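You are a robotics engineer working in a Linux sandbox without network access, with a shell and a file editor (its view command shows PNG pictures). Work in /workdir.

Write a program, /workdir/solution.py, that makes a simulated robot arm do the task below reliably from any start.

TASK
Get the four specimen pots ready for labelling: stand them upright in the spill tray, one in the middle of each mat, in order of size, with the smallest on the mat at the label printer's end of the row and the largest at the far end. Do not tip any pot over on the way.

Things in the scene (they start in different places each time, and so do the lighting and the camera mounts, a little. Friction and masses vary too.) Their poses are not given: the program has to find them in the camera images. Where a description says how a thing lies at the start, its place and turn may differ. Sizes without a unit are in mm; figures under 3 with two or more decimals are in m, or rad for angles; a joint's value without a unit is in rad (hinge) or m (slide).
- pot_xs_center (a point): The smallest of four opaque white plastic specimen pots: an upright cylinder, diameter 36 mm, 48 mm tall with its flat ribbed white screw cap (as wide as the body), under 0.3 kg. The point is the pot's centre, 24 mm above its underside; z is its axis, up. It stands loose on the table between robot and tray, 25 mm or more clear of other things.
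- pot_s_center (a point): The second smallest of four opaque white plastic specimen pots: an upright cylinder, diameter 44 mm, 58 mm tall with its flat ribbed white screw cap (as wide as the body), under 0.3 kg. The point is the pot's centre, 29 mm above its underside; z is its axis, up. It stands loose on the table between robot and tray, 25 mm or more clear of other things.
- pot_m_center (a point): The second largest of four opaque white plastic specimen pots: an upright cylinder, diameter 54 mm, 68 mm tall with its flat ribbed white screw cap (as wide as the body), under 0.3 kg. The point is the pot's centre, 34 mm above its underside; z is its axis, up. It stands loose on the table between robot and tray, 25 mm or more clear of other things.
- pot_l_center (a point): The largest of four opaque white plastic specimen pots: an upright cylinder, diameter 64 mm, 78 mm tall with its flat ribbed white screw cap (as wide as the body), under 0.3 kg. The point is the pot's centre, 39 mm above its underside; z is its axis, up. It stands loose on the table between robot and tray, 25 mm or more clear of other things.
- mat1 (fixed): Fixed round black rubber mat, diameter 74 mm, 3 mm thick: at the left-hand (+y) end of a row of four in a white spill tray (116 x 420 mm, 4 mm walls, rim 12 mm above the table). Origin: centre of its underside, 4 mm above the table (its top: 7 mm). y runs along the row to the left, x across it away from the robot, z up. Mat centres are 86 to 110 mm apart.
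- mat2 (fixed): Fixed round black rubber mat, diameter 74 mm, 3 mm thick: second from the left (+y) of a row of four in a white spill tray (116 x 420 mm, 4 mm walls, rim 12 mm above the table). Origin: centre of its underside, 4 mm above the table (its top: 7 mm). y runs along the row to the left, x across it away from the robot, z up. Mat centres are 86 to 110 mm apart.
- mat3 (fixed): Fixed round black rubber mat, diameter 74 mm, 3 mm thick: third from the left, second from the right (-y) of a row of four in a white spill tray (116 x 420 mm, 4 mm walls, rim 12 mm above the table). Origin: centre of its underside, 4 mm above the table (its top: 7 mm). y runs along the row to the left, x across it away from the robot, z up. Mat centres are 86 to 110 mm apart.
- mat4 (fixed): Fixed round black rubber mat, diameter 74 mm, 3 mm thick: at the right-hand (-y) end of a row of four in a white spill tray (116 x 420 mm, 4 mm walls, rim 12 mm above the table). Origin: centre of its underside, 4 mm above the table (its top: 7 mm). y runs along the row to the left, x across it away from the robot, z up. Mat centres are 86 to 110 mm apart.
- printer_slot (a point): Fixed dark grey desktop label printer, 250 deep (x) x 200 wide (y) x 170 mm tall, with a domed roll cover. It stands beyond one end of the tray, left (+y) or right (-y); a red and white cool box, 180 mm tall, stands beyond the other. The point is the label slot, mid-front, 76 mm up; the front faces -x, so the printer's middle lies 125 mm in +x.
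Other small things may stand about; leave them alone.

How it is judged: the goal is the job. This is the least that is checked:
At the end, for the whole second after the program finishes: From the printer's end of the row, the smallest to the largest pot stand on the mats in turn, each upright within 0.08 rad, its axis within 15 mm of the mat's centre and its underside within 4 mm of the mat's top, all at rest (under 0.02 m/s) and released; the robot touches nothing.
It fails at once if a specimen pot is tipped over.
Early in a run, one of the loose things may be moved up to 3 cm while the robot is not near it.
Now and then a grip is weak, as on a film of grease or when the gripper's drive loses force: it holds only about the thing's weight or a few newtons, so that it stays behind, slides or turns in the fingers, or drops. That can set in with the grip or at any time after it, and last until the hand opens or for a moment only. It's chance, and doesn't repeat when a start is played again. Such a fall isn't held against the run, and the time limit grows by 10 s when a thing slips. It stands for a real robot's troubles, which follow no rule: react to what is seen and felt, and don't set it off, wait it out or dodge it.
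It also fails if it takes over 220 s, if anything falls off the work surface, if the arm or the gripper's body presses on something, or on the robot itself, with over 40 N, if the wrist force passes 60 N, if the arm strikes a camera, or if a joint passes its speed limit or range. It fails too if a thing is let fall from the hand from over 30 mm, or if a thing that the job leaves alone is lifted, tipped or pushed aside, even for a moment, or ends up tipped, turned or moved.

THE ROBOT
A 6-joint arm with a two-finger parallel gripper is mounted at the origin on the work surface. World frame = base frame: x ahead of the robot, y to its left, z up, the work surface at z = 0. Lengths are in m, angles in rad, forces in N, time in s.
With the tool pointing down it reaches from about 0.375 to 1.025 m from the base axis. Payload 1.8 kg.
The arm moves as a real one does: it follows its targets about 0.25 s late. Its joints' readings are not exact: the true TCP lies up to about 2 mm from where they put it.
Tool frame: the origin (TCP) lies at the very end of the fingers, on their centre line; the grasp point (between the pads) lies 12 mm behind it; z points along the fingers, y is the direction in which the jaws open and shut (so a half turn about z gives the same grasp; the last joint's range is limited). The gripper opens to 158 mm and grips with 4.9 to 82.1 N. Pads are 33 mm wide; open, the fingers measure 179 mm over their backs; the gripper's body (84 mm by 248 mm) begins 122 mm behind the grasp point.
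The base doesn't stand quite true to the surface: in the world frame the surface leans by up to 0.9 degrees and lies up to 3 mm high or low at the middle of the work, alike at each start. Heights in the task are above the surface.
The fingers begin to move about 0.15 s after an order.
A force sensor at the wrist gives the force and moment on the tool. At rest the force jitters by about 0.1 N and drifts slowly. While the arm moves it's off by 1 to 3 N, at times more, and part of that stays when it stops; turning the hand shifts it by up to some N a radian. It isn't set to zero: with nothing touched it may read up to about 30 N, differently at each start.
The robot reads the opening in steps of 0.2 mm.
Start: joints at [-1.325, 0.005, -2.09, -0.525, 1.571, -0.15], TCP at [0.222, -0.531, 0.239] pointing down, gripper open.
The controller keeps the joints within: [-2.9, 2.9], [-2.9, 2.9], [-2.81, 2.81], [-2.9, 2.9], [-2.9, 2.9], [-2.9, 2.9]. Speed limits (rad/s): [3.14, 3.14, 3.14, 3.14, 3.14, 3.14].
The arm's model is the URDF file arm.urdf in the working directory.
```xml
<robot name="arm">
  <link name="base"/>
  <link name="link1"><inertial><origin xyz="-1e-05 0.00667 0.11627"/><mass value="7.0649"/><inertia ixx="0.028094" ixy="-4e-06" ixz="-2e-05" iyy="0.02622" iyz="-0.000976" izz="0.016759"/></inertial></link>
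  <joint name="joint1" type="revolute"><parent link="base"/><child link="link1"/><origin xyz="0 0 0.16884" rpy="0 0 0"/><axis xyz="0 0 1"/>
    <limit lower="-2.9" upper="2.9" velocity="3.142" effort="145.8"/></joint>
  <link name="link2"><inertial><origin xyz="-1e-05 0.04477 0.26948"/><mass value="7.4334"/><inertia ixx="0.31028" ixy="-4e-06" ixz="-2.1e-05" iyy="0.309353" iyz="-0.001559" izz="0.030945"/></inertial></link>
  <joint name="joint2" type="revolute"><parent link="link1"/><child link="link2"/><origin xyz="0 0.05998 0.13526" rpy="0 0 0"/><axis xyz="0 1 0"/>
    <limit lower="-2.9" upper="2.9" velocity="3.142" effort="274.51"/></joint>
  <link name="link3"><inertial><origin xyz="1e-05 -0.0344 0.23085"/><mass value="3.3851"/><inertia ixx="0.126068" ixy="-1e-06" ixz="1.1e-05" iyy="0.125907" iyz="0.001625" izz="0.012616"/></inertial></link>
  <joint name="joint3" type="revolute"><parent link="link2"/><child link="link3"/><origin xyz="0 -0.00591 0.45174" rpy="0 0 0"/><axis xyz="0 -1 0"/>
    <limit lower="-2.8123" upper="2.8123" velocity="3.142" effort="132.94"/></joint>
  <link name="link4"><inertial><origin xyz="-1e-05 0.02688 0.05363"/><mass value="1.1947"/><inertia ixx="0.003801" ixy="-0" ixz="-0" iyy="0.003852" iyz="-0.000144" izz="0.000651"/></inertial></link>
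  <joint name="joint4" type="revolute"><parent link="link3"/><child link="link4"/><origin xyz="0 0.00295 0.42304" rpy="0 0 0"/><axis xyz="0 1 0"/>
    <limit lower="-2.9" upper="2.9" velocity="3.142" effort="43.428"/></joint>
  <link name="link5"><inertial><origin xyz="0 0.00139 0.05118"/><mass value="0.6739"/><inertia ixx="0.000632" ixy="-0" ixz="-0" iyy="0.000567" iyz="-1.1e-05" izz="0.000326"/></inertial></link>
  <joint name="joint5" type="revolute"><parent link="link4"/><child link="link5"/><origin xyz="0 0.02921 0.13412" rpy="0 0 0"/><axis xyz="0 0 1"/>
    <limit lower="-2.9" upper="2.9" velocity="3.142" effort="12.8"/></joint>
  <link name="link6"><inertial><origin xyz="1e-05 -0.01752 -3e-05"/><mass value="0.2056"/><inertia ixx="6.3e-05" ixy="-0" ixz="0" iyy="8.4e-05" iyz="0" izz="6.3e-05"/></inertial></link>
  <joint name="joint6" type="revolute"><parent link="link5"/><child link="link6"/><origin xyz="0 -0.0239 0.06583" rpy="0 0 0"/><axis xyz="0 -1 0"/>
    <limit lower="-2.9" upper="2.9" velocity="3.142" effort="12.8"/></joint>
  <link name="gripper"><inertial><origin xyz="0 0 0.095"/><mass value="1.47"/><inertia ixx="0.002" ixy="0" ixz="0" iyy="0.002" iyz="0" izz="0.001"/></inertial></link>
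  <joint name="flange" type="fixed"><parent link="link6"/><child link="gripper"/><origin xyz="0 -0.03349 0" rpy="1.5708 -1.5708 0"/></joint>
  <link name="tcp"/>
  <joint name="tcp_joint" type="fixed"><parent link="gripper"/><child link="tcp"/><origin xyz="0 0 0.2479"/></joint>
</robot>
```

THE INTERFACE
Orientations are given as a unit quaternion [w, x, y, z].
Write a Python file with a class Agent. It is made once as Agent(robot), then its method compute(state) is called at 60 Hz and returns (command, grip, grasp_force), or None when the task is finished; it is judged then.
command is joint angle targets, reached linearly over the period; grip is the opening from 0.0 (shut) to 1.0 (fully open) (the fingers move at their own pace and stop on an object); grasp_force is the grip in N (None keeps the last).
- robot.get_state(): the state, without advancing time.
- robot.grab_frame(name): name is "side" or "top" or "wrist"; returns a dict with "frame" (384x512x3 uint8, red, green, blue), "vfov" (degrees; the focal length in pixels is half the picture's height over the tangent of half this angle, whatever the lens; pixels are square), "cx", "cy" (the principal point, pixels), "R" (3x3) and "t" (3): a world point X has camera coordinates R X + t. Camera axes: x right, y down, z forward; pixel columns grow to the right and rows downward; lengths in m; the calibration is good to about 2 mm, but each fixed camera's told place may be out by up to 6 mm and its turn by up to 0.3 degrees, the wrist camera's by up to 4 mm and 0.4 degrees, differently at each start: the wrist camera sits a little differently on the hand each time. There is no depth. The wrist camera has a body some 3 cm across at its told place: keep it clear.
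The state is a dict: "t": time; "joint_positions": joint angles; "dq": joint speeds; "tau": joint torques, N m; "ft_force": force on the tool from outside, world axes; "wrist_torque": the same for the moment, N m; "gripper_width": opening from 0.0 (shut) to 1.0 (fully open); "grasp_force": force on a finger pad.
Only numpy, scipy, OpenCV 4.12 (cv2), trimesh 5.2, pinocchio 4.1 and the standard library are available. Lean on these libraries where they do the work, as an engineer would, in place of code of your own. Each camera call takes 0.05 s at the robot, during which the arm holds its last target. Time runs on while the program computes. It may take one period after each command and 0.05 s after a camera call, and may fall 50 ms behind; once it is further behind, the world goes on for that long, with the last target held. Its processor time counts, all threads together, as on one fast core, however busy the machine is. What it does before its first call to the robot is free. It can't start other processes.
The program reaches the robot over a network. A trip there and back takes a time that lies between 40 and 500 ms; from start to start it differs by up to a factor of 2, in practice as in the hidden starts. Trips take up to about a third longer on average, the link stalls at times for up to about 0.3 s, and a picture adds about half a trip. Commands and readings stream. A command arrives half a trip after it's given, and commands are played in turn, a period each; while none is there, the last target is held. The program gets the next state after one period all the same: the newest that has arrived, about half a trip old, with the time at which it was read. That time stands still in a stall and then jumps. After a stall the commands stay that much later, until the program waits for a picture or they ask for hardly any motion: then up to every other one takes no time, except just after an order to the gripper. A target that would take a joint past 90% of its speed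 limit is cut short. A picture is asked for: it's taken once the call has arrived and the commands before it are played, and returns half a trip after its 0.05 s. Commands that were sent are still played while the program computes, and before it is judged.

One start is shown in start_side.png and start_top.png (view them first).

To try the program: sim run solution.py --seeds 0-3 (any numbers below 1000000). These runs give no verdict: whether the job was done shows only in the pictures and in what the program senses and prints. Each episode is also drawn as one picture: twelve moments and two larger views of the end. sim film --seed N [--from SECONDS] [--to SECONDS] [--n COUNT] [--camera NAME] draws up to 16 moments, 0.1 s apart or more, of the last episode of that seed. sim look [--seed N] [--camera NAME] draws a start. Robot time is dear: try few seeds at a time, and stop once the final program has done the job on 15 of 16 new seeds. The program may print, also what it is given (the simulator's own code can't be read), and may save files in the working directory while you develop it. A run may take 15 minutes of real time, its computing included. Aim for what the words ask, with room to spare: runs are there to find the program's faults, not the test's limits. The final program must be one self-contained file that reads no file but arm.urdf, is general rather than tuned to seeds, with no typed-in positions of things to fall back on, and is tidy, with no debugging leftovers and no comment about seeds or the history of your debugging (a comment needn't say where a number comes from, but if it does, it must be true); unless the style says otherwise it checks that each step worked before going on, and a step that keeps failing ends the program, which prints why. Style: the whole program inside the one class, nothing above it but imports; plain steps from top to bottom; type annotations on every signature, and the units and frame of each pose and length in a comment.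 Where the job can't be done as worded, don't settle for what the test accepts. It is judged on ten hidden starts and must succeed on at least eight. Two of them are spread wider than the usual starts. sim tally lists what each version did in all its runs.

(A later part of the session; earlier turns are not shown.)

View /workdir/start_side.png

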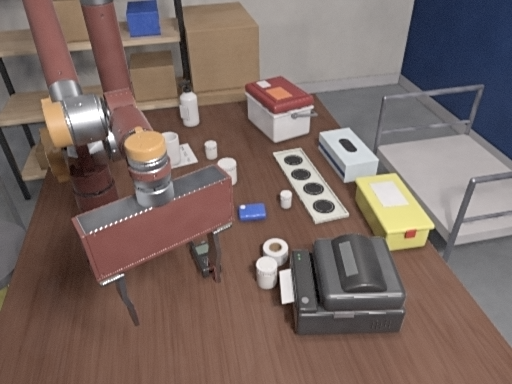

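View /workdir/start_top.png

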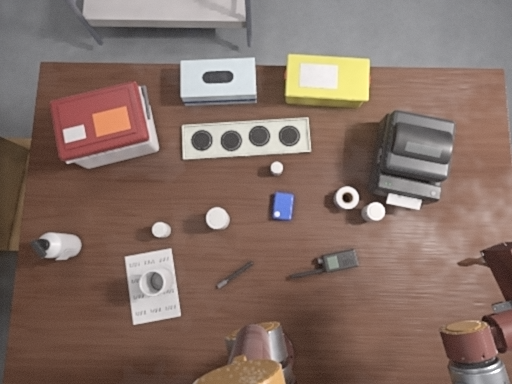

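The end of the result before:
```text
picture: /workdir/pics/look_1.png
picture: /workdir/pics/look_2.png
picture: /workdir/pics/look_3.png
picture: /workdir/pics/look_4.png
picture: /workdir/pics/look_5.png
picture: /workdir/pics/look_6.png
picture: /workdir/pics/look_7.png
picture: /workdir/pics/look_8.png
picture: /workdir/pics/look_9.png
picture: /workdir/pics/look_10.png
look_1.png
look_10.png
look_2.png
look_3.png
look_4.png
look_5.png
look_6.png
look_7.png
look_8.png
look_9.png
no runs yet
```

```bash
cd /workdir; python3 -c "
import cv2,numpy as np
im=[cv2.imread(f'pics/look_{i}.png') for i in range(1,11)]
print([i.shape for i in im])
cv2.imwrite('m.png',np.vstack([np.hstack(im[0:3]),np.hstack(im[3:6]),np.hstack(im[6:9])]))"
```

View /workdir/m.png

View /workdir/pics/look_10.png

```text
[(384, 512, 3), (384, 512, 3), (384, 512, 3), (384, 512, 3), (384, 512, 3), (384, 512, 3), (384, 512, 3), (384, 512, 3), (384, 512, 3), (384, 512, 3)]
```

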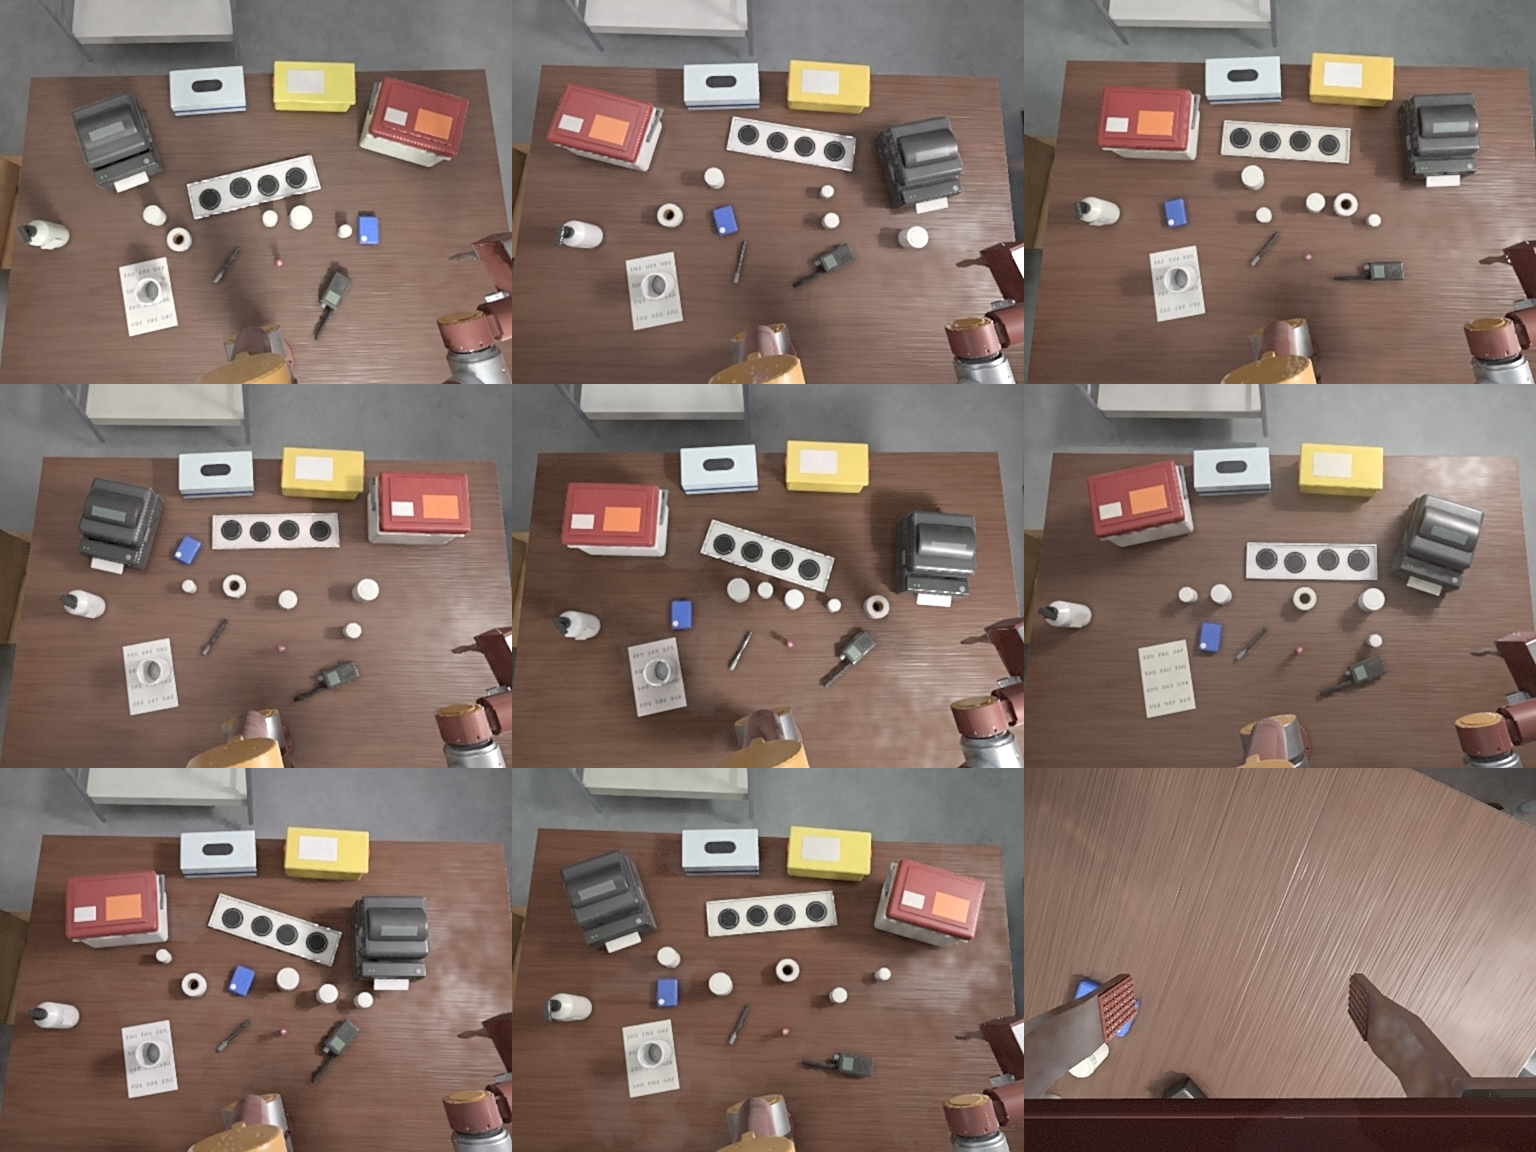

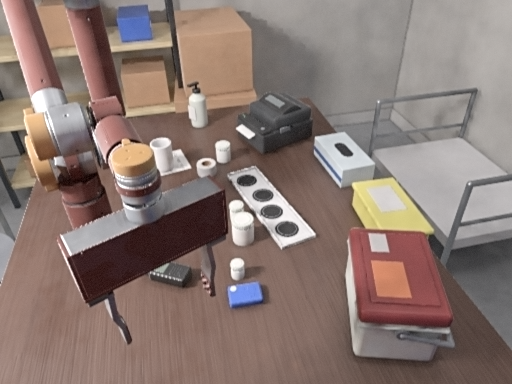

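```bash
cd /workdir; mkdir -p data; cat > probe.py <<'E'
import numpy as np, pinocchio as pin, pickle, time, os
from scipy.spatial.transform import Rotation as Rot
class Agent:
    def __init__(s, robot):
        s.m=pin.buildModelFromUrdf('arm.urdf'); s.d=s.m.createData(); s.f=s.m.getFrameId('tcp')
        s.r=robot; s.g=s.run(); s.log=[]; s.fr=[]; s.grip=1.0
    def fk(s,q):
        pin.framesForwardKinematics(s.m,s.d,np.array(q)); return s.d.oMf[s.f].copy()
    def ik(s,p,yaw,q):
        R=Rot.from_euler('z',yaw).as_matrix()@np.diag([-1,1,-1.]); q=q.copy()
        for i in range(50):
            T=s.fk(q); e=np.r_[p-T.translation,pin.log3(R@T.rotation.T)]
            if abs(e).max()<1e-6:break
            J=pin.computeFrameJacobian(s.m,s.d,q,s.f,pin.LOCAL_WORLD_ALIGNED)
            d=np.linalg.solve(J.T@J+1e-6*np.eye(6),J.T@e); q+=d*min(1,.3/abs(d).max())
        return q
    def mv(s,q1,T):
        q0=s.q.copy(); n=int(T*60)
        for i in range(1,n+1):
            u=i/n; s.q=q0+(q1-q0)*(u**3*(10-15*u+6*u*u)); yield
    def wait(s,T):
        for i in range(int(T*60)): yield
    def snap(s,names):
        for n in names:
            f=s.r.grab_frame(n); f=dict(f); f['name']=n; f['st']=s.r.get_state(); f['qc']=s.q.copy(); s.fr.append(f)
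    def run(s):
        s.q=np.array(s.st['joint_positions']); print(s.st); print(s.fk(s.q))
        s.snap(['top','side','wrist'])
        for f in s.fr: print({k:v for k,v in f.items() if k not in('frame','st')}, -np.array(f['R']).T@f['t'])
        for p,y in [((.35,-.45,.33),0.),((.55,-.25,.3),0),((.55,0,.3),0),((.55,.25,.3),0),((.72,0.1,.3),0),((.72,-0.1,.3),0),((.6,0,.2),0),((.6,0,.3),1.57)]:
            q=s.ik(np.array(p),y,s.q); print(q.round(2))
            yield from s.mv(q,max(1.5,abs(q-s.q).max()*1.5)); yield from s.wait(1.0)
            s.snap(['wrist','top','side'])
        for g in [.5,.0,.3]:
            s.grip=g
            yield from s.wait(2.0)
            s.snap(['wrist','side'])
        pickle.dump((s.fr,s.log),open('data/probe_%d.pkl'%len(os.listdir('data')),'wb'))
    def compute(s,st):
        s.st=st
        try: next(s.g)
        except StopIteration: return None
        s.log.append((st,s.q.copy(),s.grip))
        return s.q,s.grip,20.
E
python3 - <<'E'
import sys; sys.path.insert(0,'/workdir')
import os; os.chdir('/workdir')
from probe import *
a=Agent(None); q=np.array([-1.325, 0.005, -2.09, -0.525, 1.571, -0.15]); print(a.fk(q))
for p,y in [((.35,-.45,.33),0.),((.55,-.25,.3),0),((.55,0,.3),0),((.55,.25,.3),0),((.72,0.1,.3),0),((.6,0,.3),1.57)]:
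    q=a.ik(np.array(p),y,q); print(q.round(2))
E
```

```text
  R =
     0.38554    -0.922691   0.00039471
   -0.922691     -0.38554 -0.000721416
 0.000817821 -8.60607e-05           -1
  p =  0.222077 -0.530597  0.238962

[-1.06 -0.09 -1.95 -0.28  1.57  2.08]
[-0.57  0.01 -1.93 -0.36  1.57  2.57]
[-0.16 -0.12 -2.04 -0.36  1.57  2.98]
[ 0.28  0.01 -1.93 -0.36  1.57  3.42]
[ 0.02  0.27 -1.62 -0.32  1.57  3.16]
[-0.14 -0.   -1.94 -0.36  1.57  1.43]
```

```bash
cd /workdir; sed -i 's/np.diag(\[-1,1,-1.\])/np.diag([1,-1,-1.])/' probe.py; time sim run probe.py --seeds 1; ls data pics
```

```text
seed 1: ran (51.61 s, 0.07 s of it while the program computed)
  peaks (forces smoothed over 0.04 s; joint_speed as a share of its limit): {'wrist_N': 1.57, 'joint_speed': 0.39}
  printed:
    {'t': 0.0, 'joint_positions': array([-1.32557071,  0.00559488, -2.09972693, -0.51870008,  1.57078733,
           -0.15049503]), 'dq': array([-0.00500547,  0.00743303, -0.00866574,  0.00730601, -0.00362494,
            0.00146308]), 'tau': array([ 3.00644588e-01, -3.85764899e+01,  2.35795550e+01, -5.35830318e+00,
            4.75924316e-02,  3.31984010e-02]), 'ft_force': array([  2.33890448, -15.01443931,  -6.79720574]), 'wrist_torque': array([0.04031193, 0.00477433, 0.01697075]), 'grasp_force': 0.0, 'gripper_width': 0.9993222700785407}
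      R =
        0.38544   -0.922725 -0.00384719
        -0.9226   -0.385452   0.0153505
     -0.0156472 -0.00236729   -0.999875
      p =  0.220003 -0.523914  0.231907
    
    {'vfov': 53.7914945875576, 'cx': 257.05709224458315, 'cy': 191.09015262969262, 'R': array([[-1.98565311e-02, -9.99795293e-01, -3.88458566e-03],
           [-9.82849768e-01,  2.02321531e-02, -1.83294827e-01],
           [ 1.83335899e-01,  1.78364691e-04, -9.83050312e-01]]), 't': array([0.03149488, 0.50966191, 1.14417035]), 'name': 'top', 'qc': array([-1.32557071,  0.00559488, -2.09972693, -0.51870008,  1.57078733,
           -0.15049503])} [0.29177897 0.02097279 1.21831776]
    {'vfov': 49.294509565923704, 'cx': 256.51960542861514, 'cy': 186.98377511327269, 'R': array([[ 0.97287997, -0.22878328, -0.03409957],
           [-0.16308418, -0.57388499, -0.80253322],
           [ 0.16403695,  0.78632959, -0.59563215]]), 't': array([-0.48807939,  0.15015118,  1.28612578]), 'name': 'side', 'qc': array([-1.32557071,  0.00559488, -2.09972693, -0.51870008,  1.57078733,
           -0.15049503])} [ 0.28835779 -1.03681365  0.86991588]
    {'vfov': 61.42193471561614, 'cx': 249.9251184552056, 'cy': 188.77155705921427, 'R': array([[-0.92282863, -0.38520952, -0.00097484],
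           [-0.37312197,  0.89323631,  0.25081644],
           [-0.09574612,  0.23182433, -0.96803417]]), 't': array([-0.01972803,  0.51642002,  0.60720145]), 'name': 'wrist', 'qc': array([-1.32557071,  0.00559488, -2.09972693, -0.51870008,  1.57078733,
           -0.15049503])} [ 0.23261924 -0.6096486   0.45824589]
    [-1.06 -0.09 -1.95 -0.28  1.57 -1.06]
    [-0.57  0.01 -1.93 -0.36  1.57 -0.57]
    [-0.16 -0.12 -2.04 -0.36  1.57 -0.16]
    [ 0.28  0.01 -1.93 -0.36  1.57  0.28]
    [ 0.02  0.27 -1.62 -0.32  1.57  0.02]
    [-0.26  0.27 -1.62 -0.32  1.57 -0.26]
    [-0.14  0.11 -2.08 -0.63  1.57 -0.14]
    [-0.14 -0.   -1.94 -0.36  1.57 -1.71]
seed 1 drawn, picture: /workdir/pics/film_1_1.png
1 run
data:
probe_0.pkl

pics:
film_1_1.png
look_1.png
look_10.png
look_2.png
look_3.png
look_4.png
look_5.png
look_6.png
look_7.png
look_8.png
look_9.png

real	0m32.231s
user	0m0.023s
sys	0m0.004s
```

```bash
cd /workdir; cat > v.py <<'E'
import pickle,cv2,numpy as np
from probe import Agent
a=Agent(None)
fr,log=pickle.load(open('data/probe_0.pkl','rb'))
w=[f for f in fr if f['name']=='wrist']
for f in w:
    T=a.fk(f['st']['joint_positions']); Tc=a.fk(f['qc'])
    c=-f['R'].T@f['t']
    print(round(f['st']['t'],2),(T.rotation.T@(c-T.translation)).round(4),(f['R']@T.rotation)[2].round(4),(T.translation-Tc.translation).round(4),f['st']['gripper_width'],f['st']['ft_force'].round(1))
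im=[f['frame'][...,::-1] for f in w]
cv2.imwrite('m.png',np.vstack([np.hstack(im[i:i+3]) for i in (0,3,6,9)]))
t=np.array([l[0]['t'] for l in log]);g=np.array([l[0]['gripper_width'] for l in log])
for i in range(len(log)-365,len(log),8): print(round(t[i],2),round(g[i],3),log[i][2],round(log[i][0]['grasp_force'],1))
E
python3 v.py
```

View /workdir/m.png

View /workdir/pics/film_1_1.png

```text
1.9 [ 0.0805  0.0208 -0.2279] [-0.2353  0.0013  0.9719] [-0.0001  0.0001 -0.0002] 0.9993222700785407 [  2.4 -14.7  -6.7]
5.11 [ 0.0805  0.0209 -0.2279] [-0.2352  0.0013  0.9719] [ 0.      0.     -0.0001] 0.9993222700785407 [  2.4 -13.9  -7.3]
9.73 [ 0.0805  0.0209 -0.2279] [-0.2352  0.0013  0.9719] [0. 0. 0.] 0.9993222700785407 [  2.5 -13.8  -6.8]
14.37 [ 0.0805  0.0209 -0.2279] [-0.2352  0.0013  0.972 ] [0. 0. 0.] 0.9993222700785407 [  2.8 -13.6  -7.2]
18.99 [ 0.0805  0.0209 -0.2279] [-0.2352  0.0013  0.9719] [-0.  0. -0.] 0.9993222700785407 [  2.6 -14.2  -7. ]
23.62 [ 0.0805  0.0209 -0.2279] [-0.2352  0.0013  0.9719] [0. 0. 0.] 0.9993222700785407 [  2.7 -13.4  -6.6]
28.25 [ 0.0805  0.0208 -0.2279] [-0.2352  0.0013  0.9719] [-0.     -0.0001 -0.    ] 0.9993222700785407 [  2.6 -13.8  -7.2]
32.88 [ 0.0805  0.0208 -0.2279] [-0.2351  0.0013  0.972 ] [-0.  0. -0.] 0.9993222700785407 [  2.3 -13.7  -6.8]
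38.35 [ 0.0805  0.0209 -0.2279] [-0.2352  0.0013  0.9719] [-0.      0.     -0.0001] 0.9993222700785407 [  1.9 -13.2  -7.3]
42.48 [ 0.0805  0.0209 -0.2279] [-0.2352  0.0013  0.9719] [ 0.      0.     -0.0001] 0.5003927033189765 [  1.7 -13.   -7.2]
45.91 [ 0.0805  0.0209 -0.2279] [-0.2352  0.0013  0.9719] [ 0.      0.     -0.0001] 0.002926273118824424 [  1.9 -13.2  -7.3]
49.32 [ 0.0805  0.0209 -0.2279] [-0.2352  0.0013  0.9719] [ 0.  0. -0.] 0.2999429946795034 [  1.9 -13.2  -7.2]
37.56 0.999 1.0 0.0
39.82 0.999 0.5 0.0
39.95 0.999 0.5 0.0
40.08 0.999 0.5 0.0
40.22 0.999 0.5 0.0
40.35 0.999 0.5 0.0
40.48 0.824 0.5 0.0
40.62 0.576 0.5 0.0
40.75 0.505 0.5 0.0
40.88 0.5 0.5 0.0
41.02 0.5 0.5 0.0
41.15 0.5 0.5 0.0
41.28 0.5 0.5 0.0
41.42 0.5 0.5 0.0
41.55 0.5 0.5 0.0
41.68 0.5 0.5 0.0
43.24 0.5 0.0 0.0
43.38 0.5 0.0 0.0
43.51 0.5 0.0 0.0
43.64 0.5 0.0 0.0
43.78 0.5 0.0 0.0
43.91 0.339 0.0 0.0
44.04 0.091 0.0 0.0
44.18 0.006 0.0 0.0
44.31 0.003 0.0 0.0
44.44 0.003 0.0 0.0
44.58 0.003 0.0 0.0
44.71 0.003 0.0 0.0
44.84 0.003 0.0 0.0
44.98 0.003 0.0 0.0
45.11 0.003 0.0 0.0
46.66 0.003 0.3 0.0
46.79 0.003 0.3 0.0
46.92 0.003 0.3 0.0
47.06 0.003 0.3 0.0
47.19 0.003 0.3 0.0
47.32 0.179 0.3 0.0
47.46 0.293 0.3 0.0
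47.59 0.3 0.3 0.0
47.72 0.3 0.3 0.0
47.86 0.3 0.3 0.0
47.99 0.3 0.3 0.0
48.12 0.3 0.3 0.0
48.26 0.3 0.3 0.0
48.39 0.3 0.3 0.0
48.52 0.3 0.3 0.0
```

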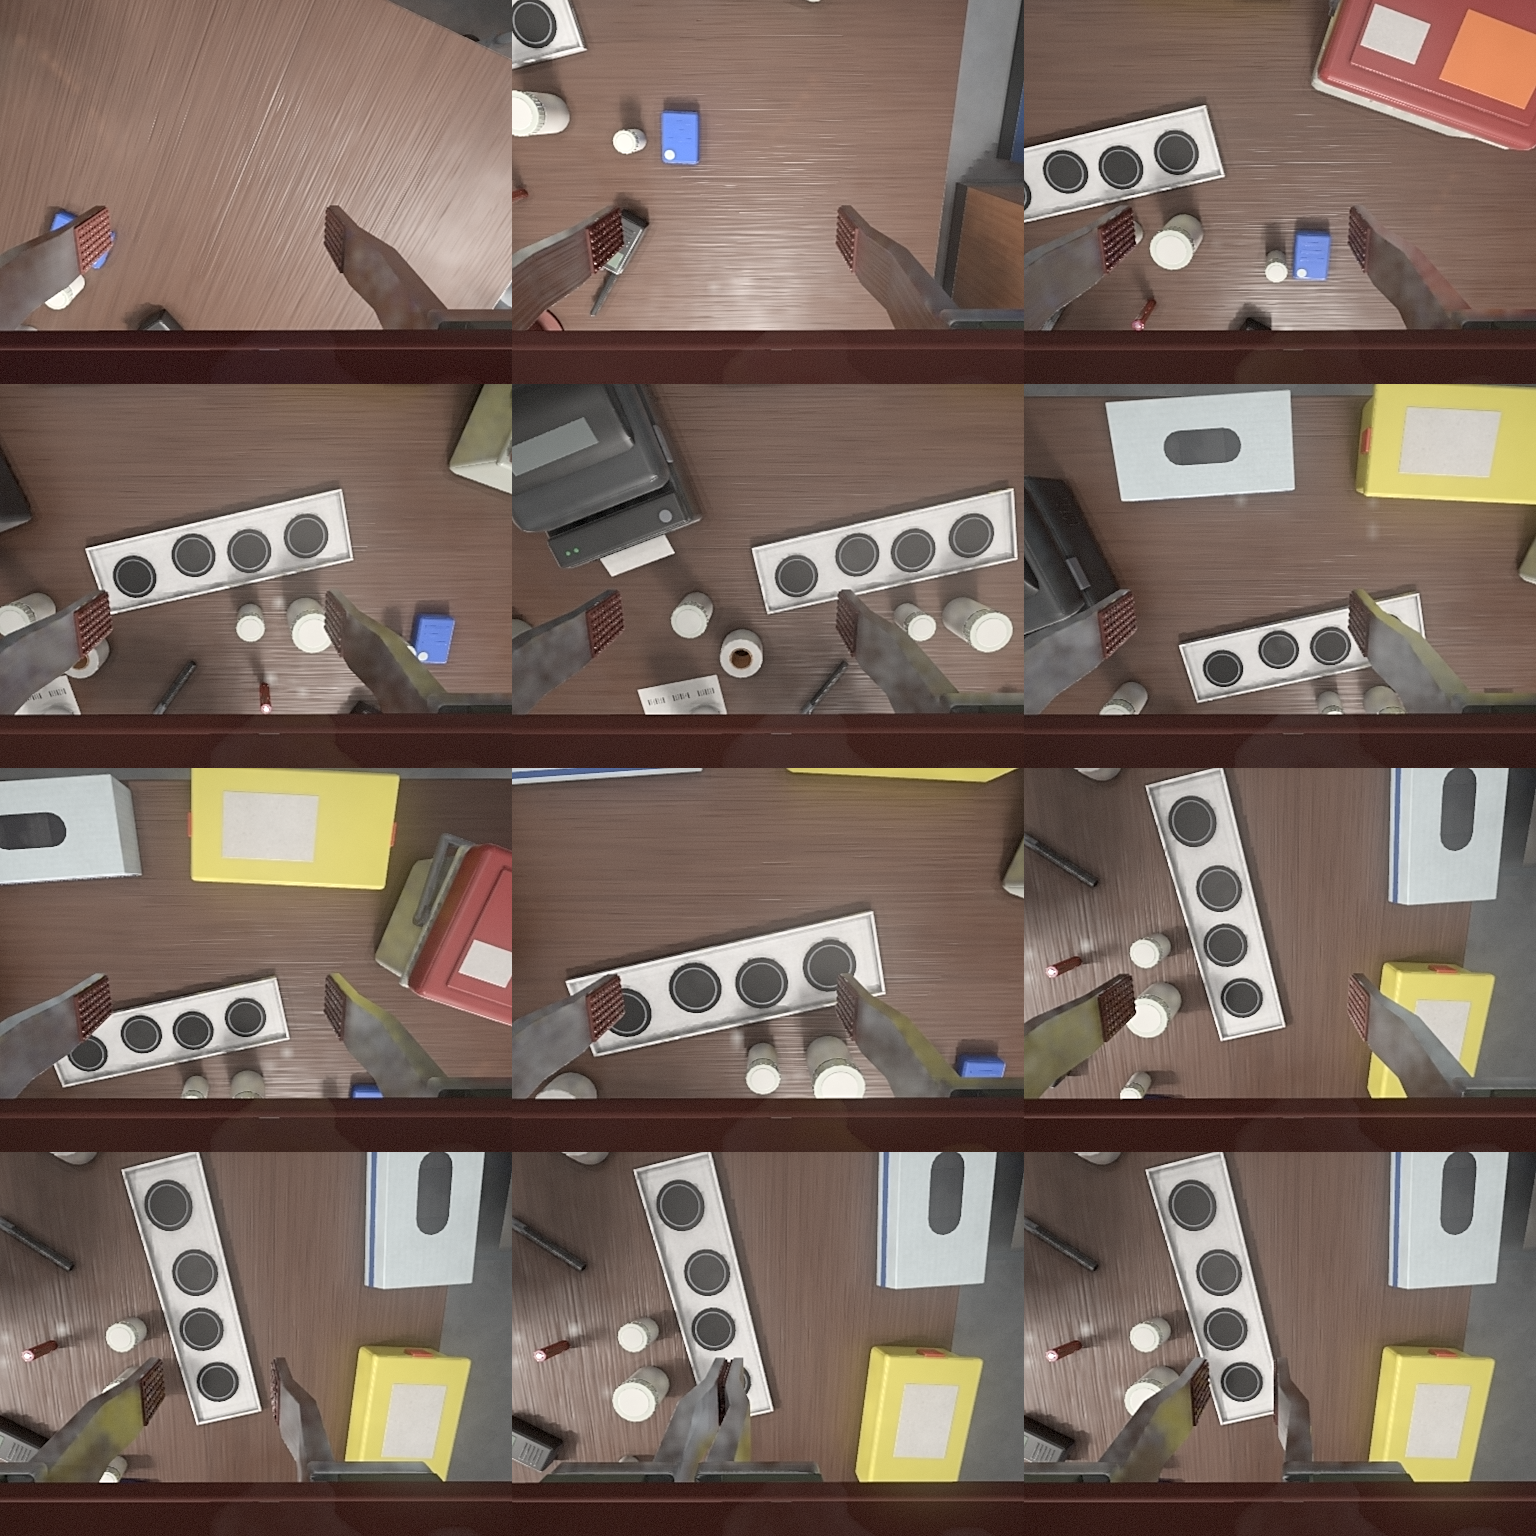

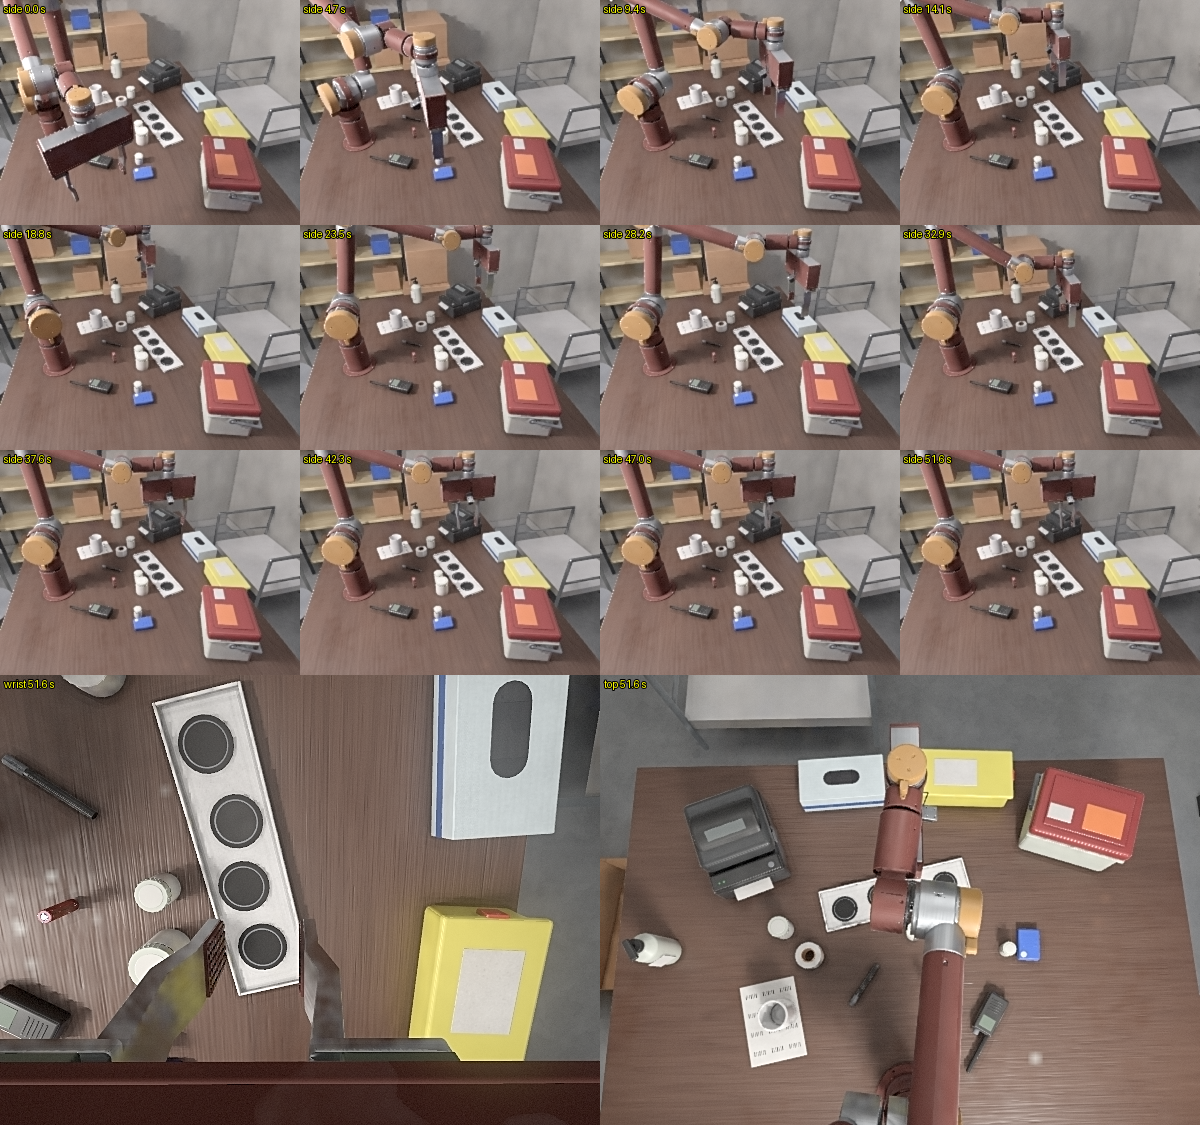

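```bash
cd /workdir; cat > v.py <<'E'
import pickle,cv2,numpy as np
fr,log=pickle.load(open('data/probe_0.pkl','rb'))
w=[f['frame'][...,::-1] for f in fr if f['name']=='wrist']
z=lambda im,x,y,s=128:cv2.resize(im[y:y+s,x:x+s],(512,512),interpolation=cv2.INTER_CUBIC)
top=fr[0]['frame'][...,::-1]
cv2.imwrite('m.png',np.vstack([np.hstack([z(w[7],220,220,150),z(w[4],140,190),z(w[8],10,140)]),np.hstack([z(top,240,160),z(w[11],130,190,150),z(w[7],150,150,150)])]))
ims=[cv2.imread(f'pics/look_{i}.png') for i in (1,5,6,7)]+[w[i] for i in (1,2,4,6)]
out=[]
for im in ims:
    b,g,r=cv2.split(cv2.GaussianBlur(im.astype(np.float32),(0,0),1.0))
    a=(r-g)/(r+10); h=(g-b)/(r+10)
    print(np.median(a),np.median(h))
    out.append(np.hstack([im,cv2.applyColorMap(np.clip(a*400,0,255).astype(np.uint8),cv2.COLORMAP_TURBO),cv2.applyColorMap(np.clip(h*800+100,0,255).astype(np.uint8),cv2.COLORMAP_TURBO)]))
cv2.imwrite('m2.png',np.vstack(out[:4]));cv2.imwrite('m3.png',np.vstack(out[4:]))
import matplotlib
E
python3 v.py
```

View /workdir/m.png

View /workdir/m2.png

View /workdir/m3.png

```text
0.16346511 0.073815346
0.18631771 0.08665919
0.16307011 0.072993934
0.2135071 0.0778338
0.17328112 0.068040654
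0.17818922 0.06955256
0.15086873 0.06465718
0.14992905 0.072406776
Traceback (most recent call last):
  File "/workdir/v.py", line 15, in <module>
    import matplotlib
ModuleNotFoundError: No module named 'matplotlib'
```

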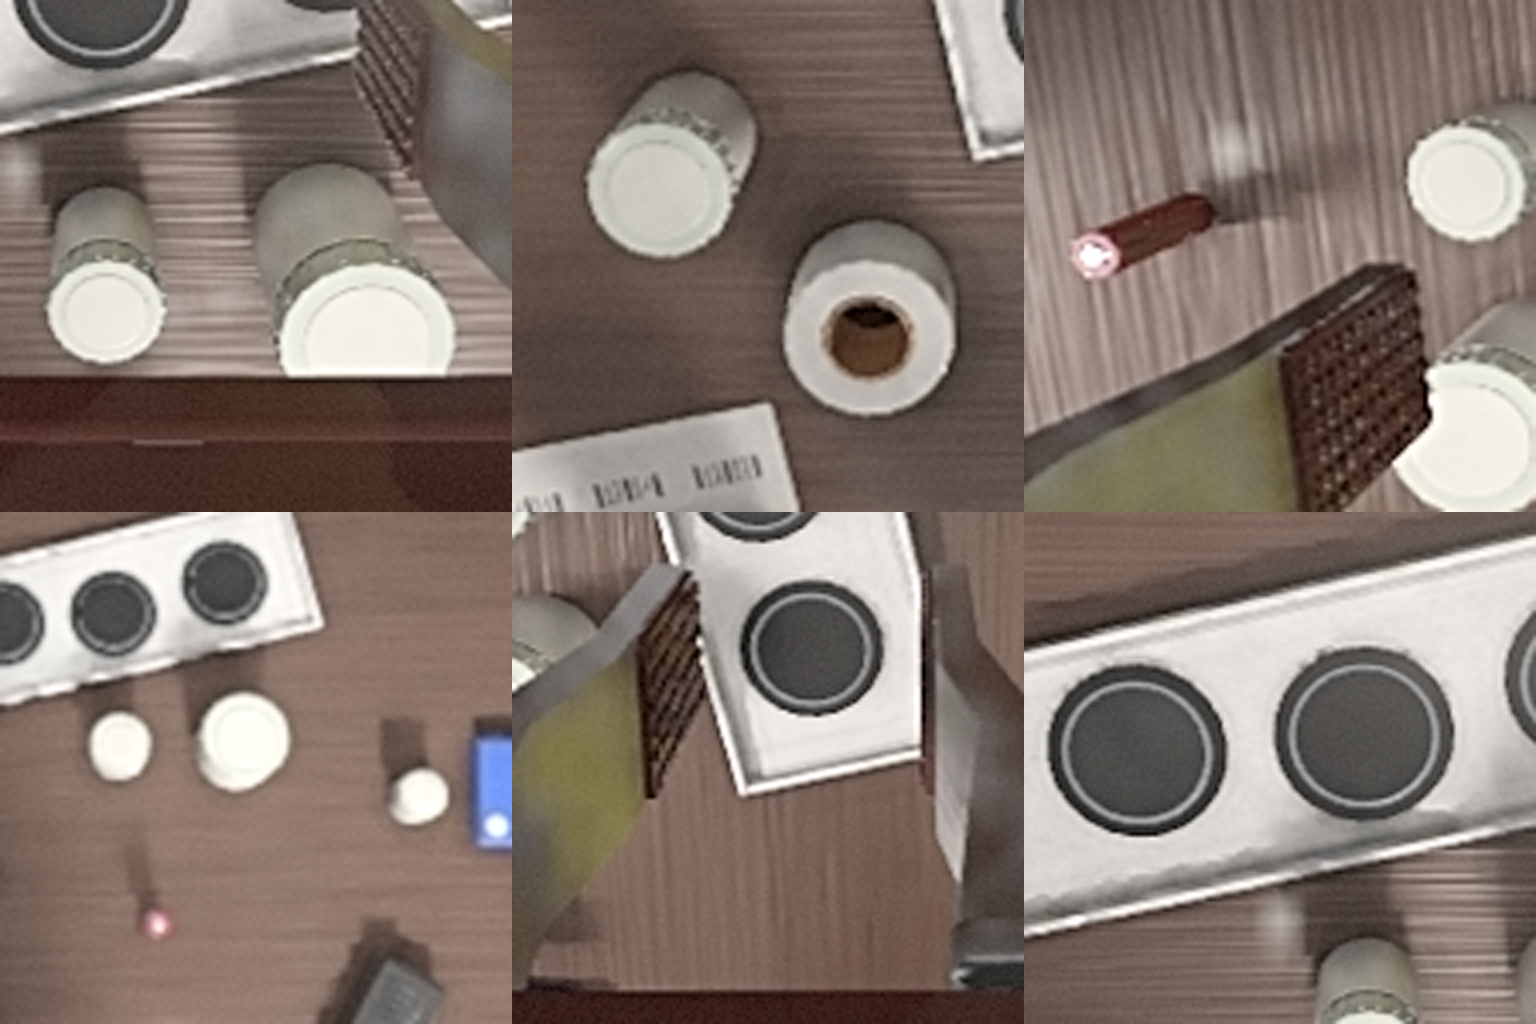

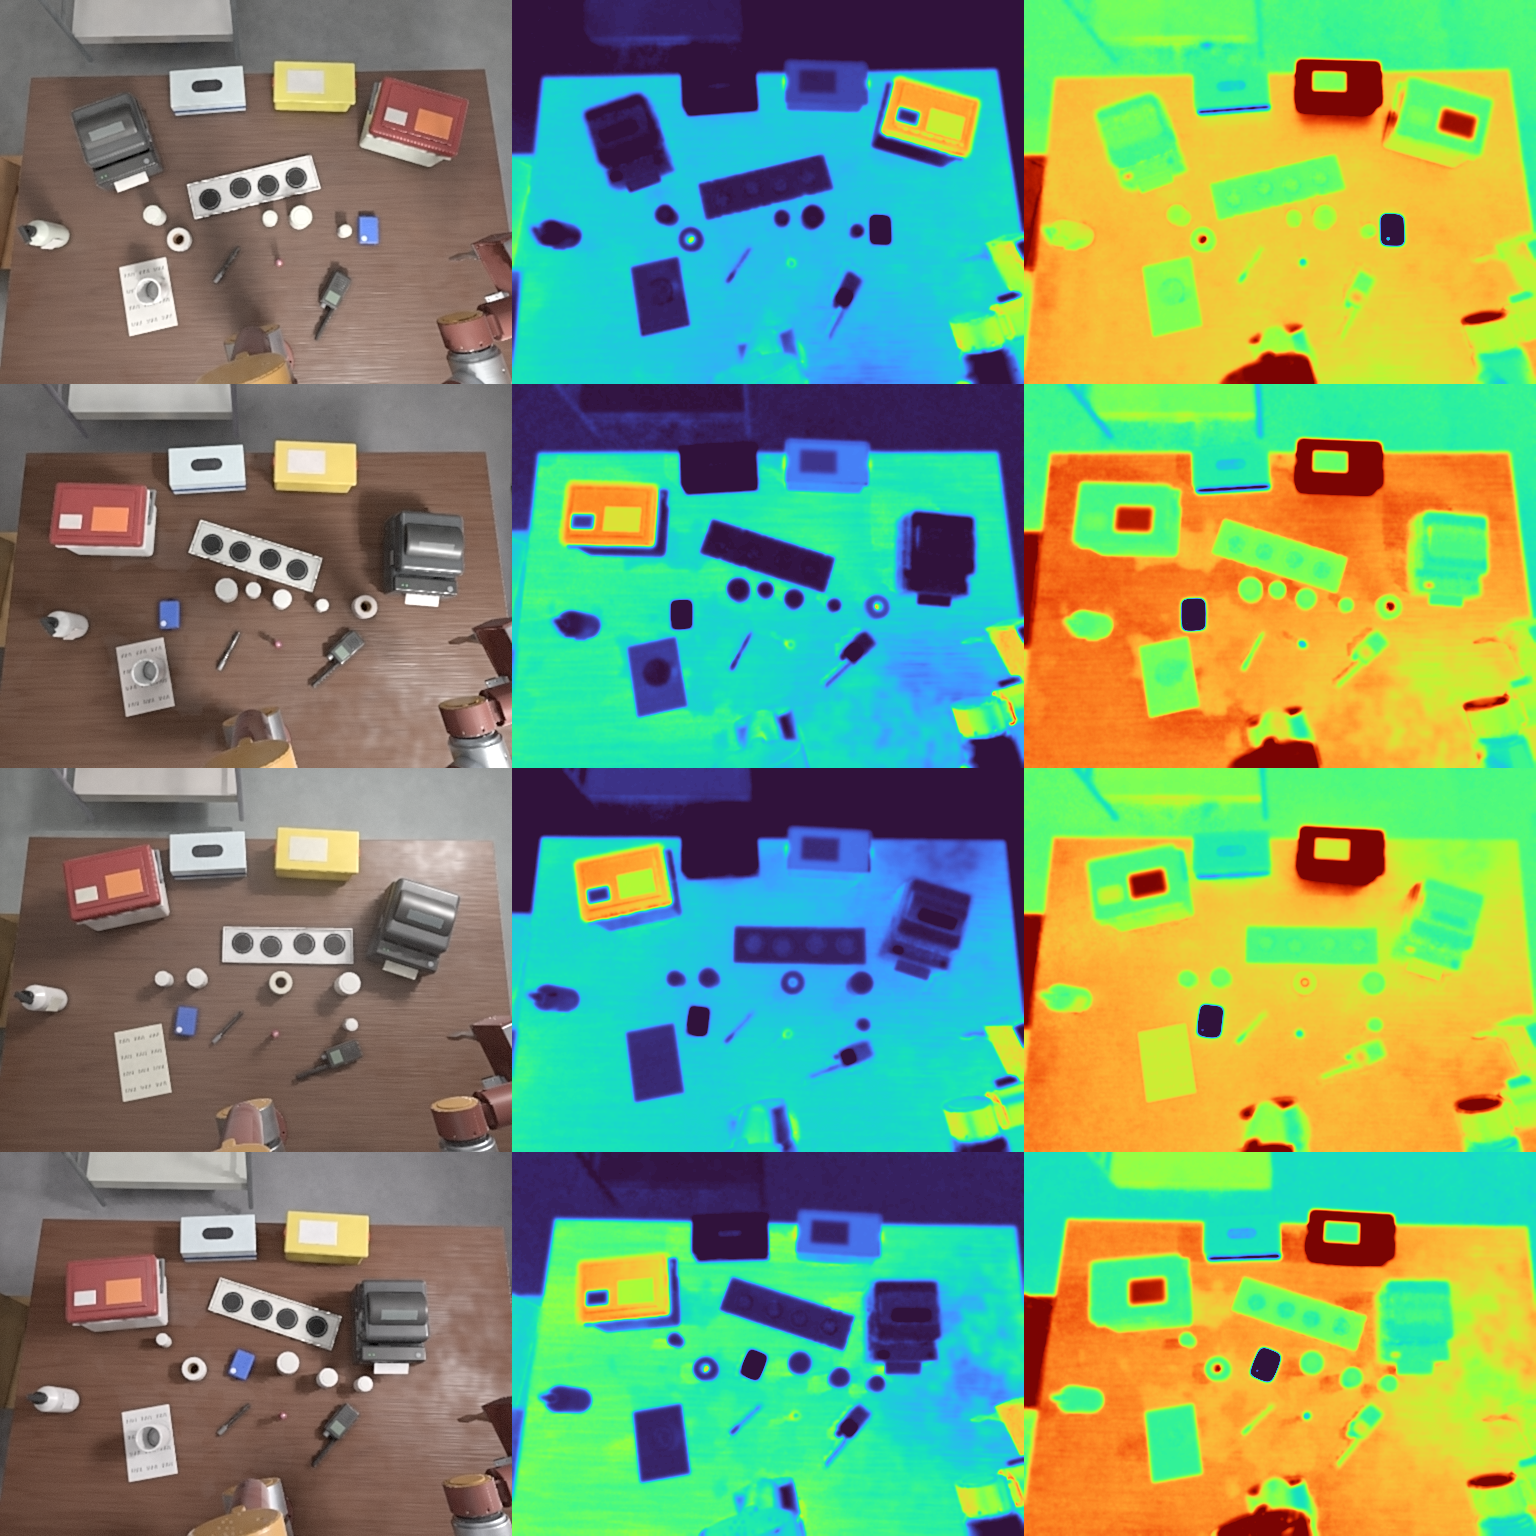

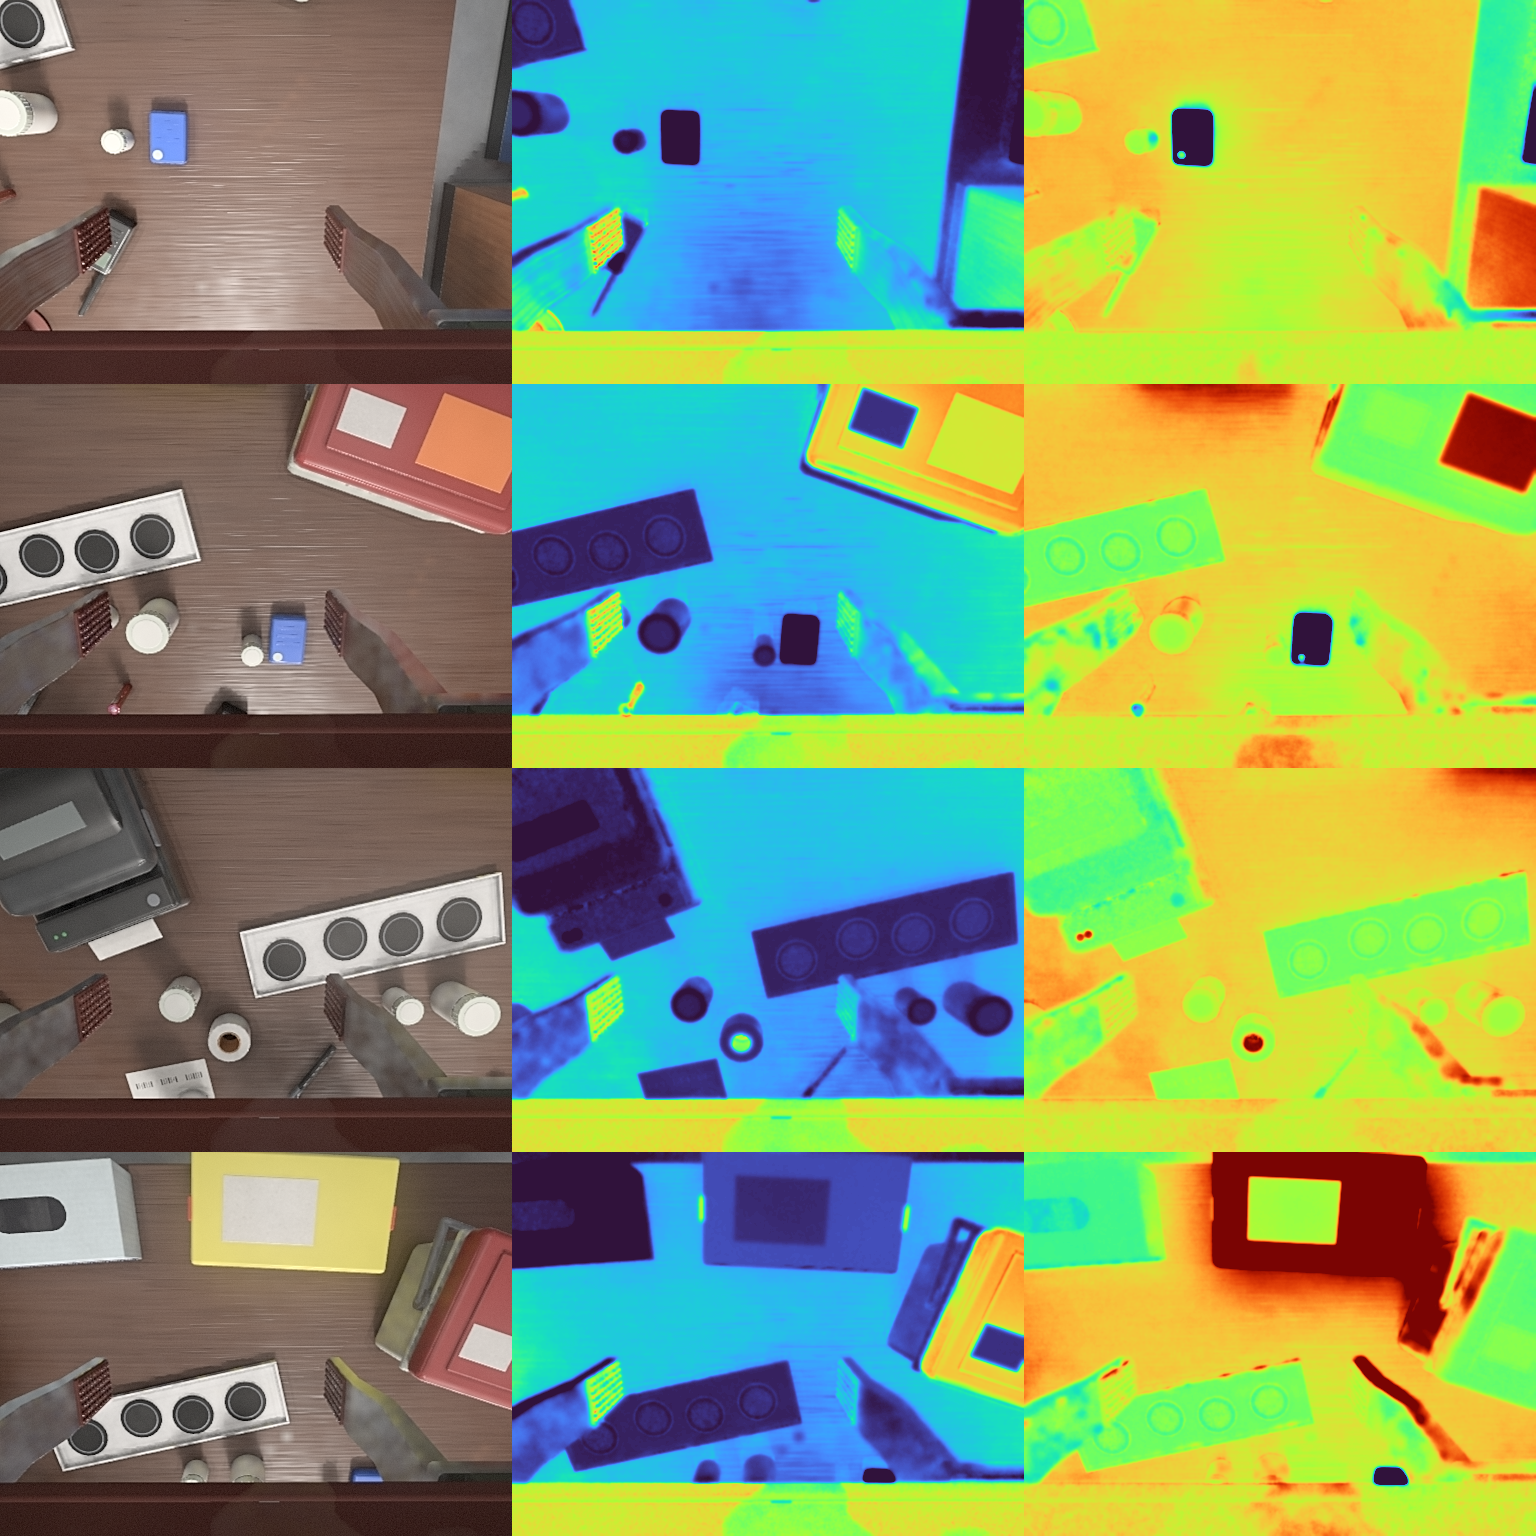

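```bash
cd /workdir; cat > v.py <<'E'
import pickle,cv2,numpy as np
from probe import Agent
a=Agent(None)
fr,log=pickle.load(open('data/probe_0.pkl','rb'))
w=[f for f in fr if f['name']=='wrist']
out=[]
for f in (w[8],w[10],w[11]):
    T=a.fk(f['st']['joint_positions']); F=192/np.tan(np.radians(f['vfov'])/2)
    y,z=np.meshgrid(np.arange(-.125,.125,.00025),np.arange(.01,-.14,-.00025))
    P=np.stack([y*0+.0165,y,z],-1)@T.rotation.T+T.translation
    c=P@f['R'].T+f['t']; u=(F*c[...,0]/c[...,2]+f['cx']).astype('f'); v=(F*c[...,1]/c[...,2]+f['cy']).astype('f')
    im=cv2.remap(f['frame'][...,::-1].copy(),u,v,cv2.INTER_CUBIC)
    im[::40,::4]=(0,255,0); im[::4,20::40]=(0,255,0); im[:,500]=(255,0,0); im[40]=(255,0,0)
    out.append(im[:520])
cv2.imwrite('m.png',np.vstack(out))
E
python3 v.py
```

View /workdir/m.png

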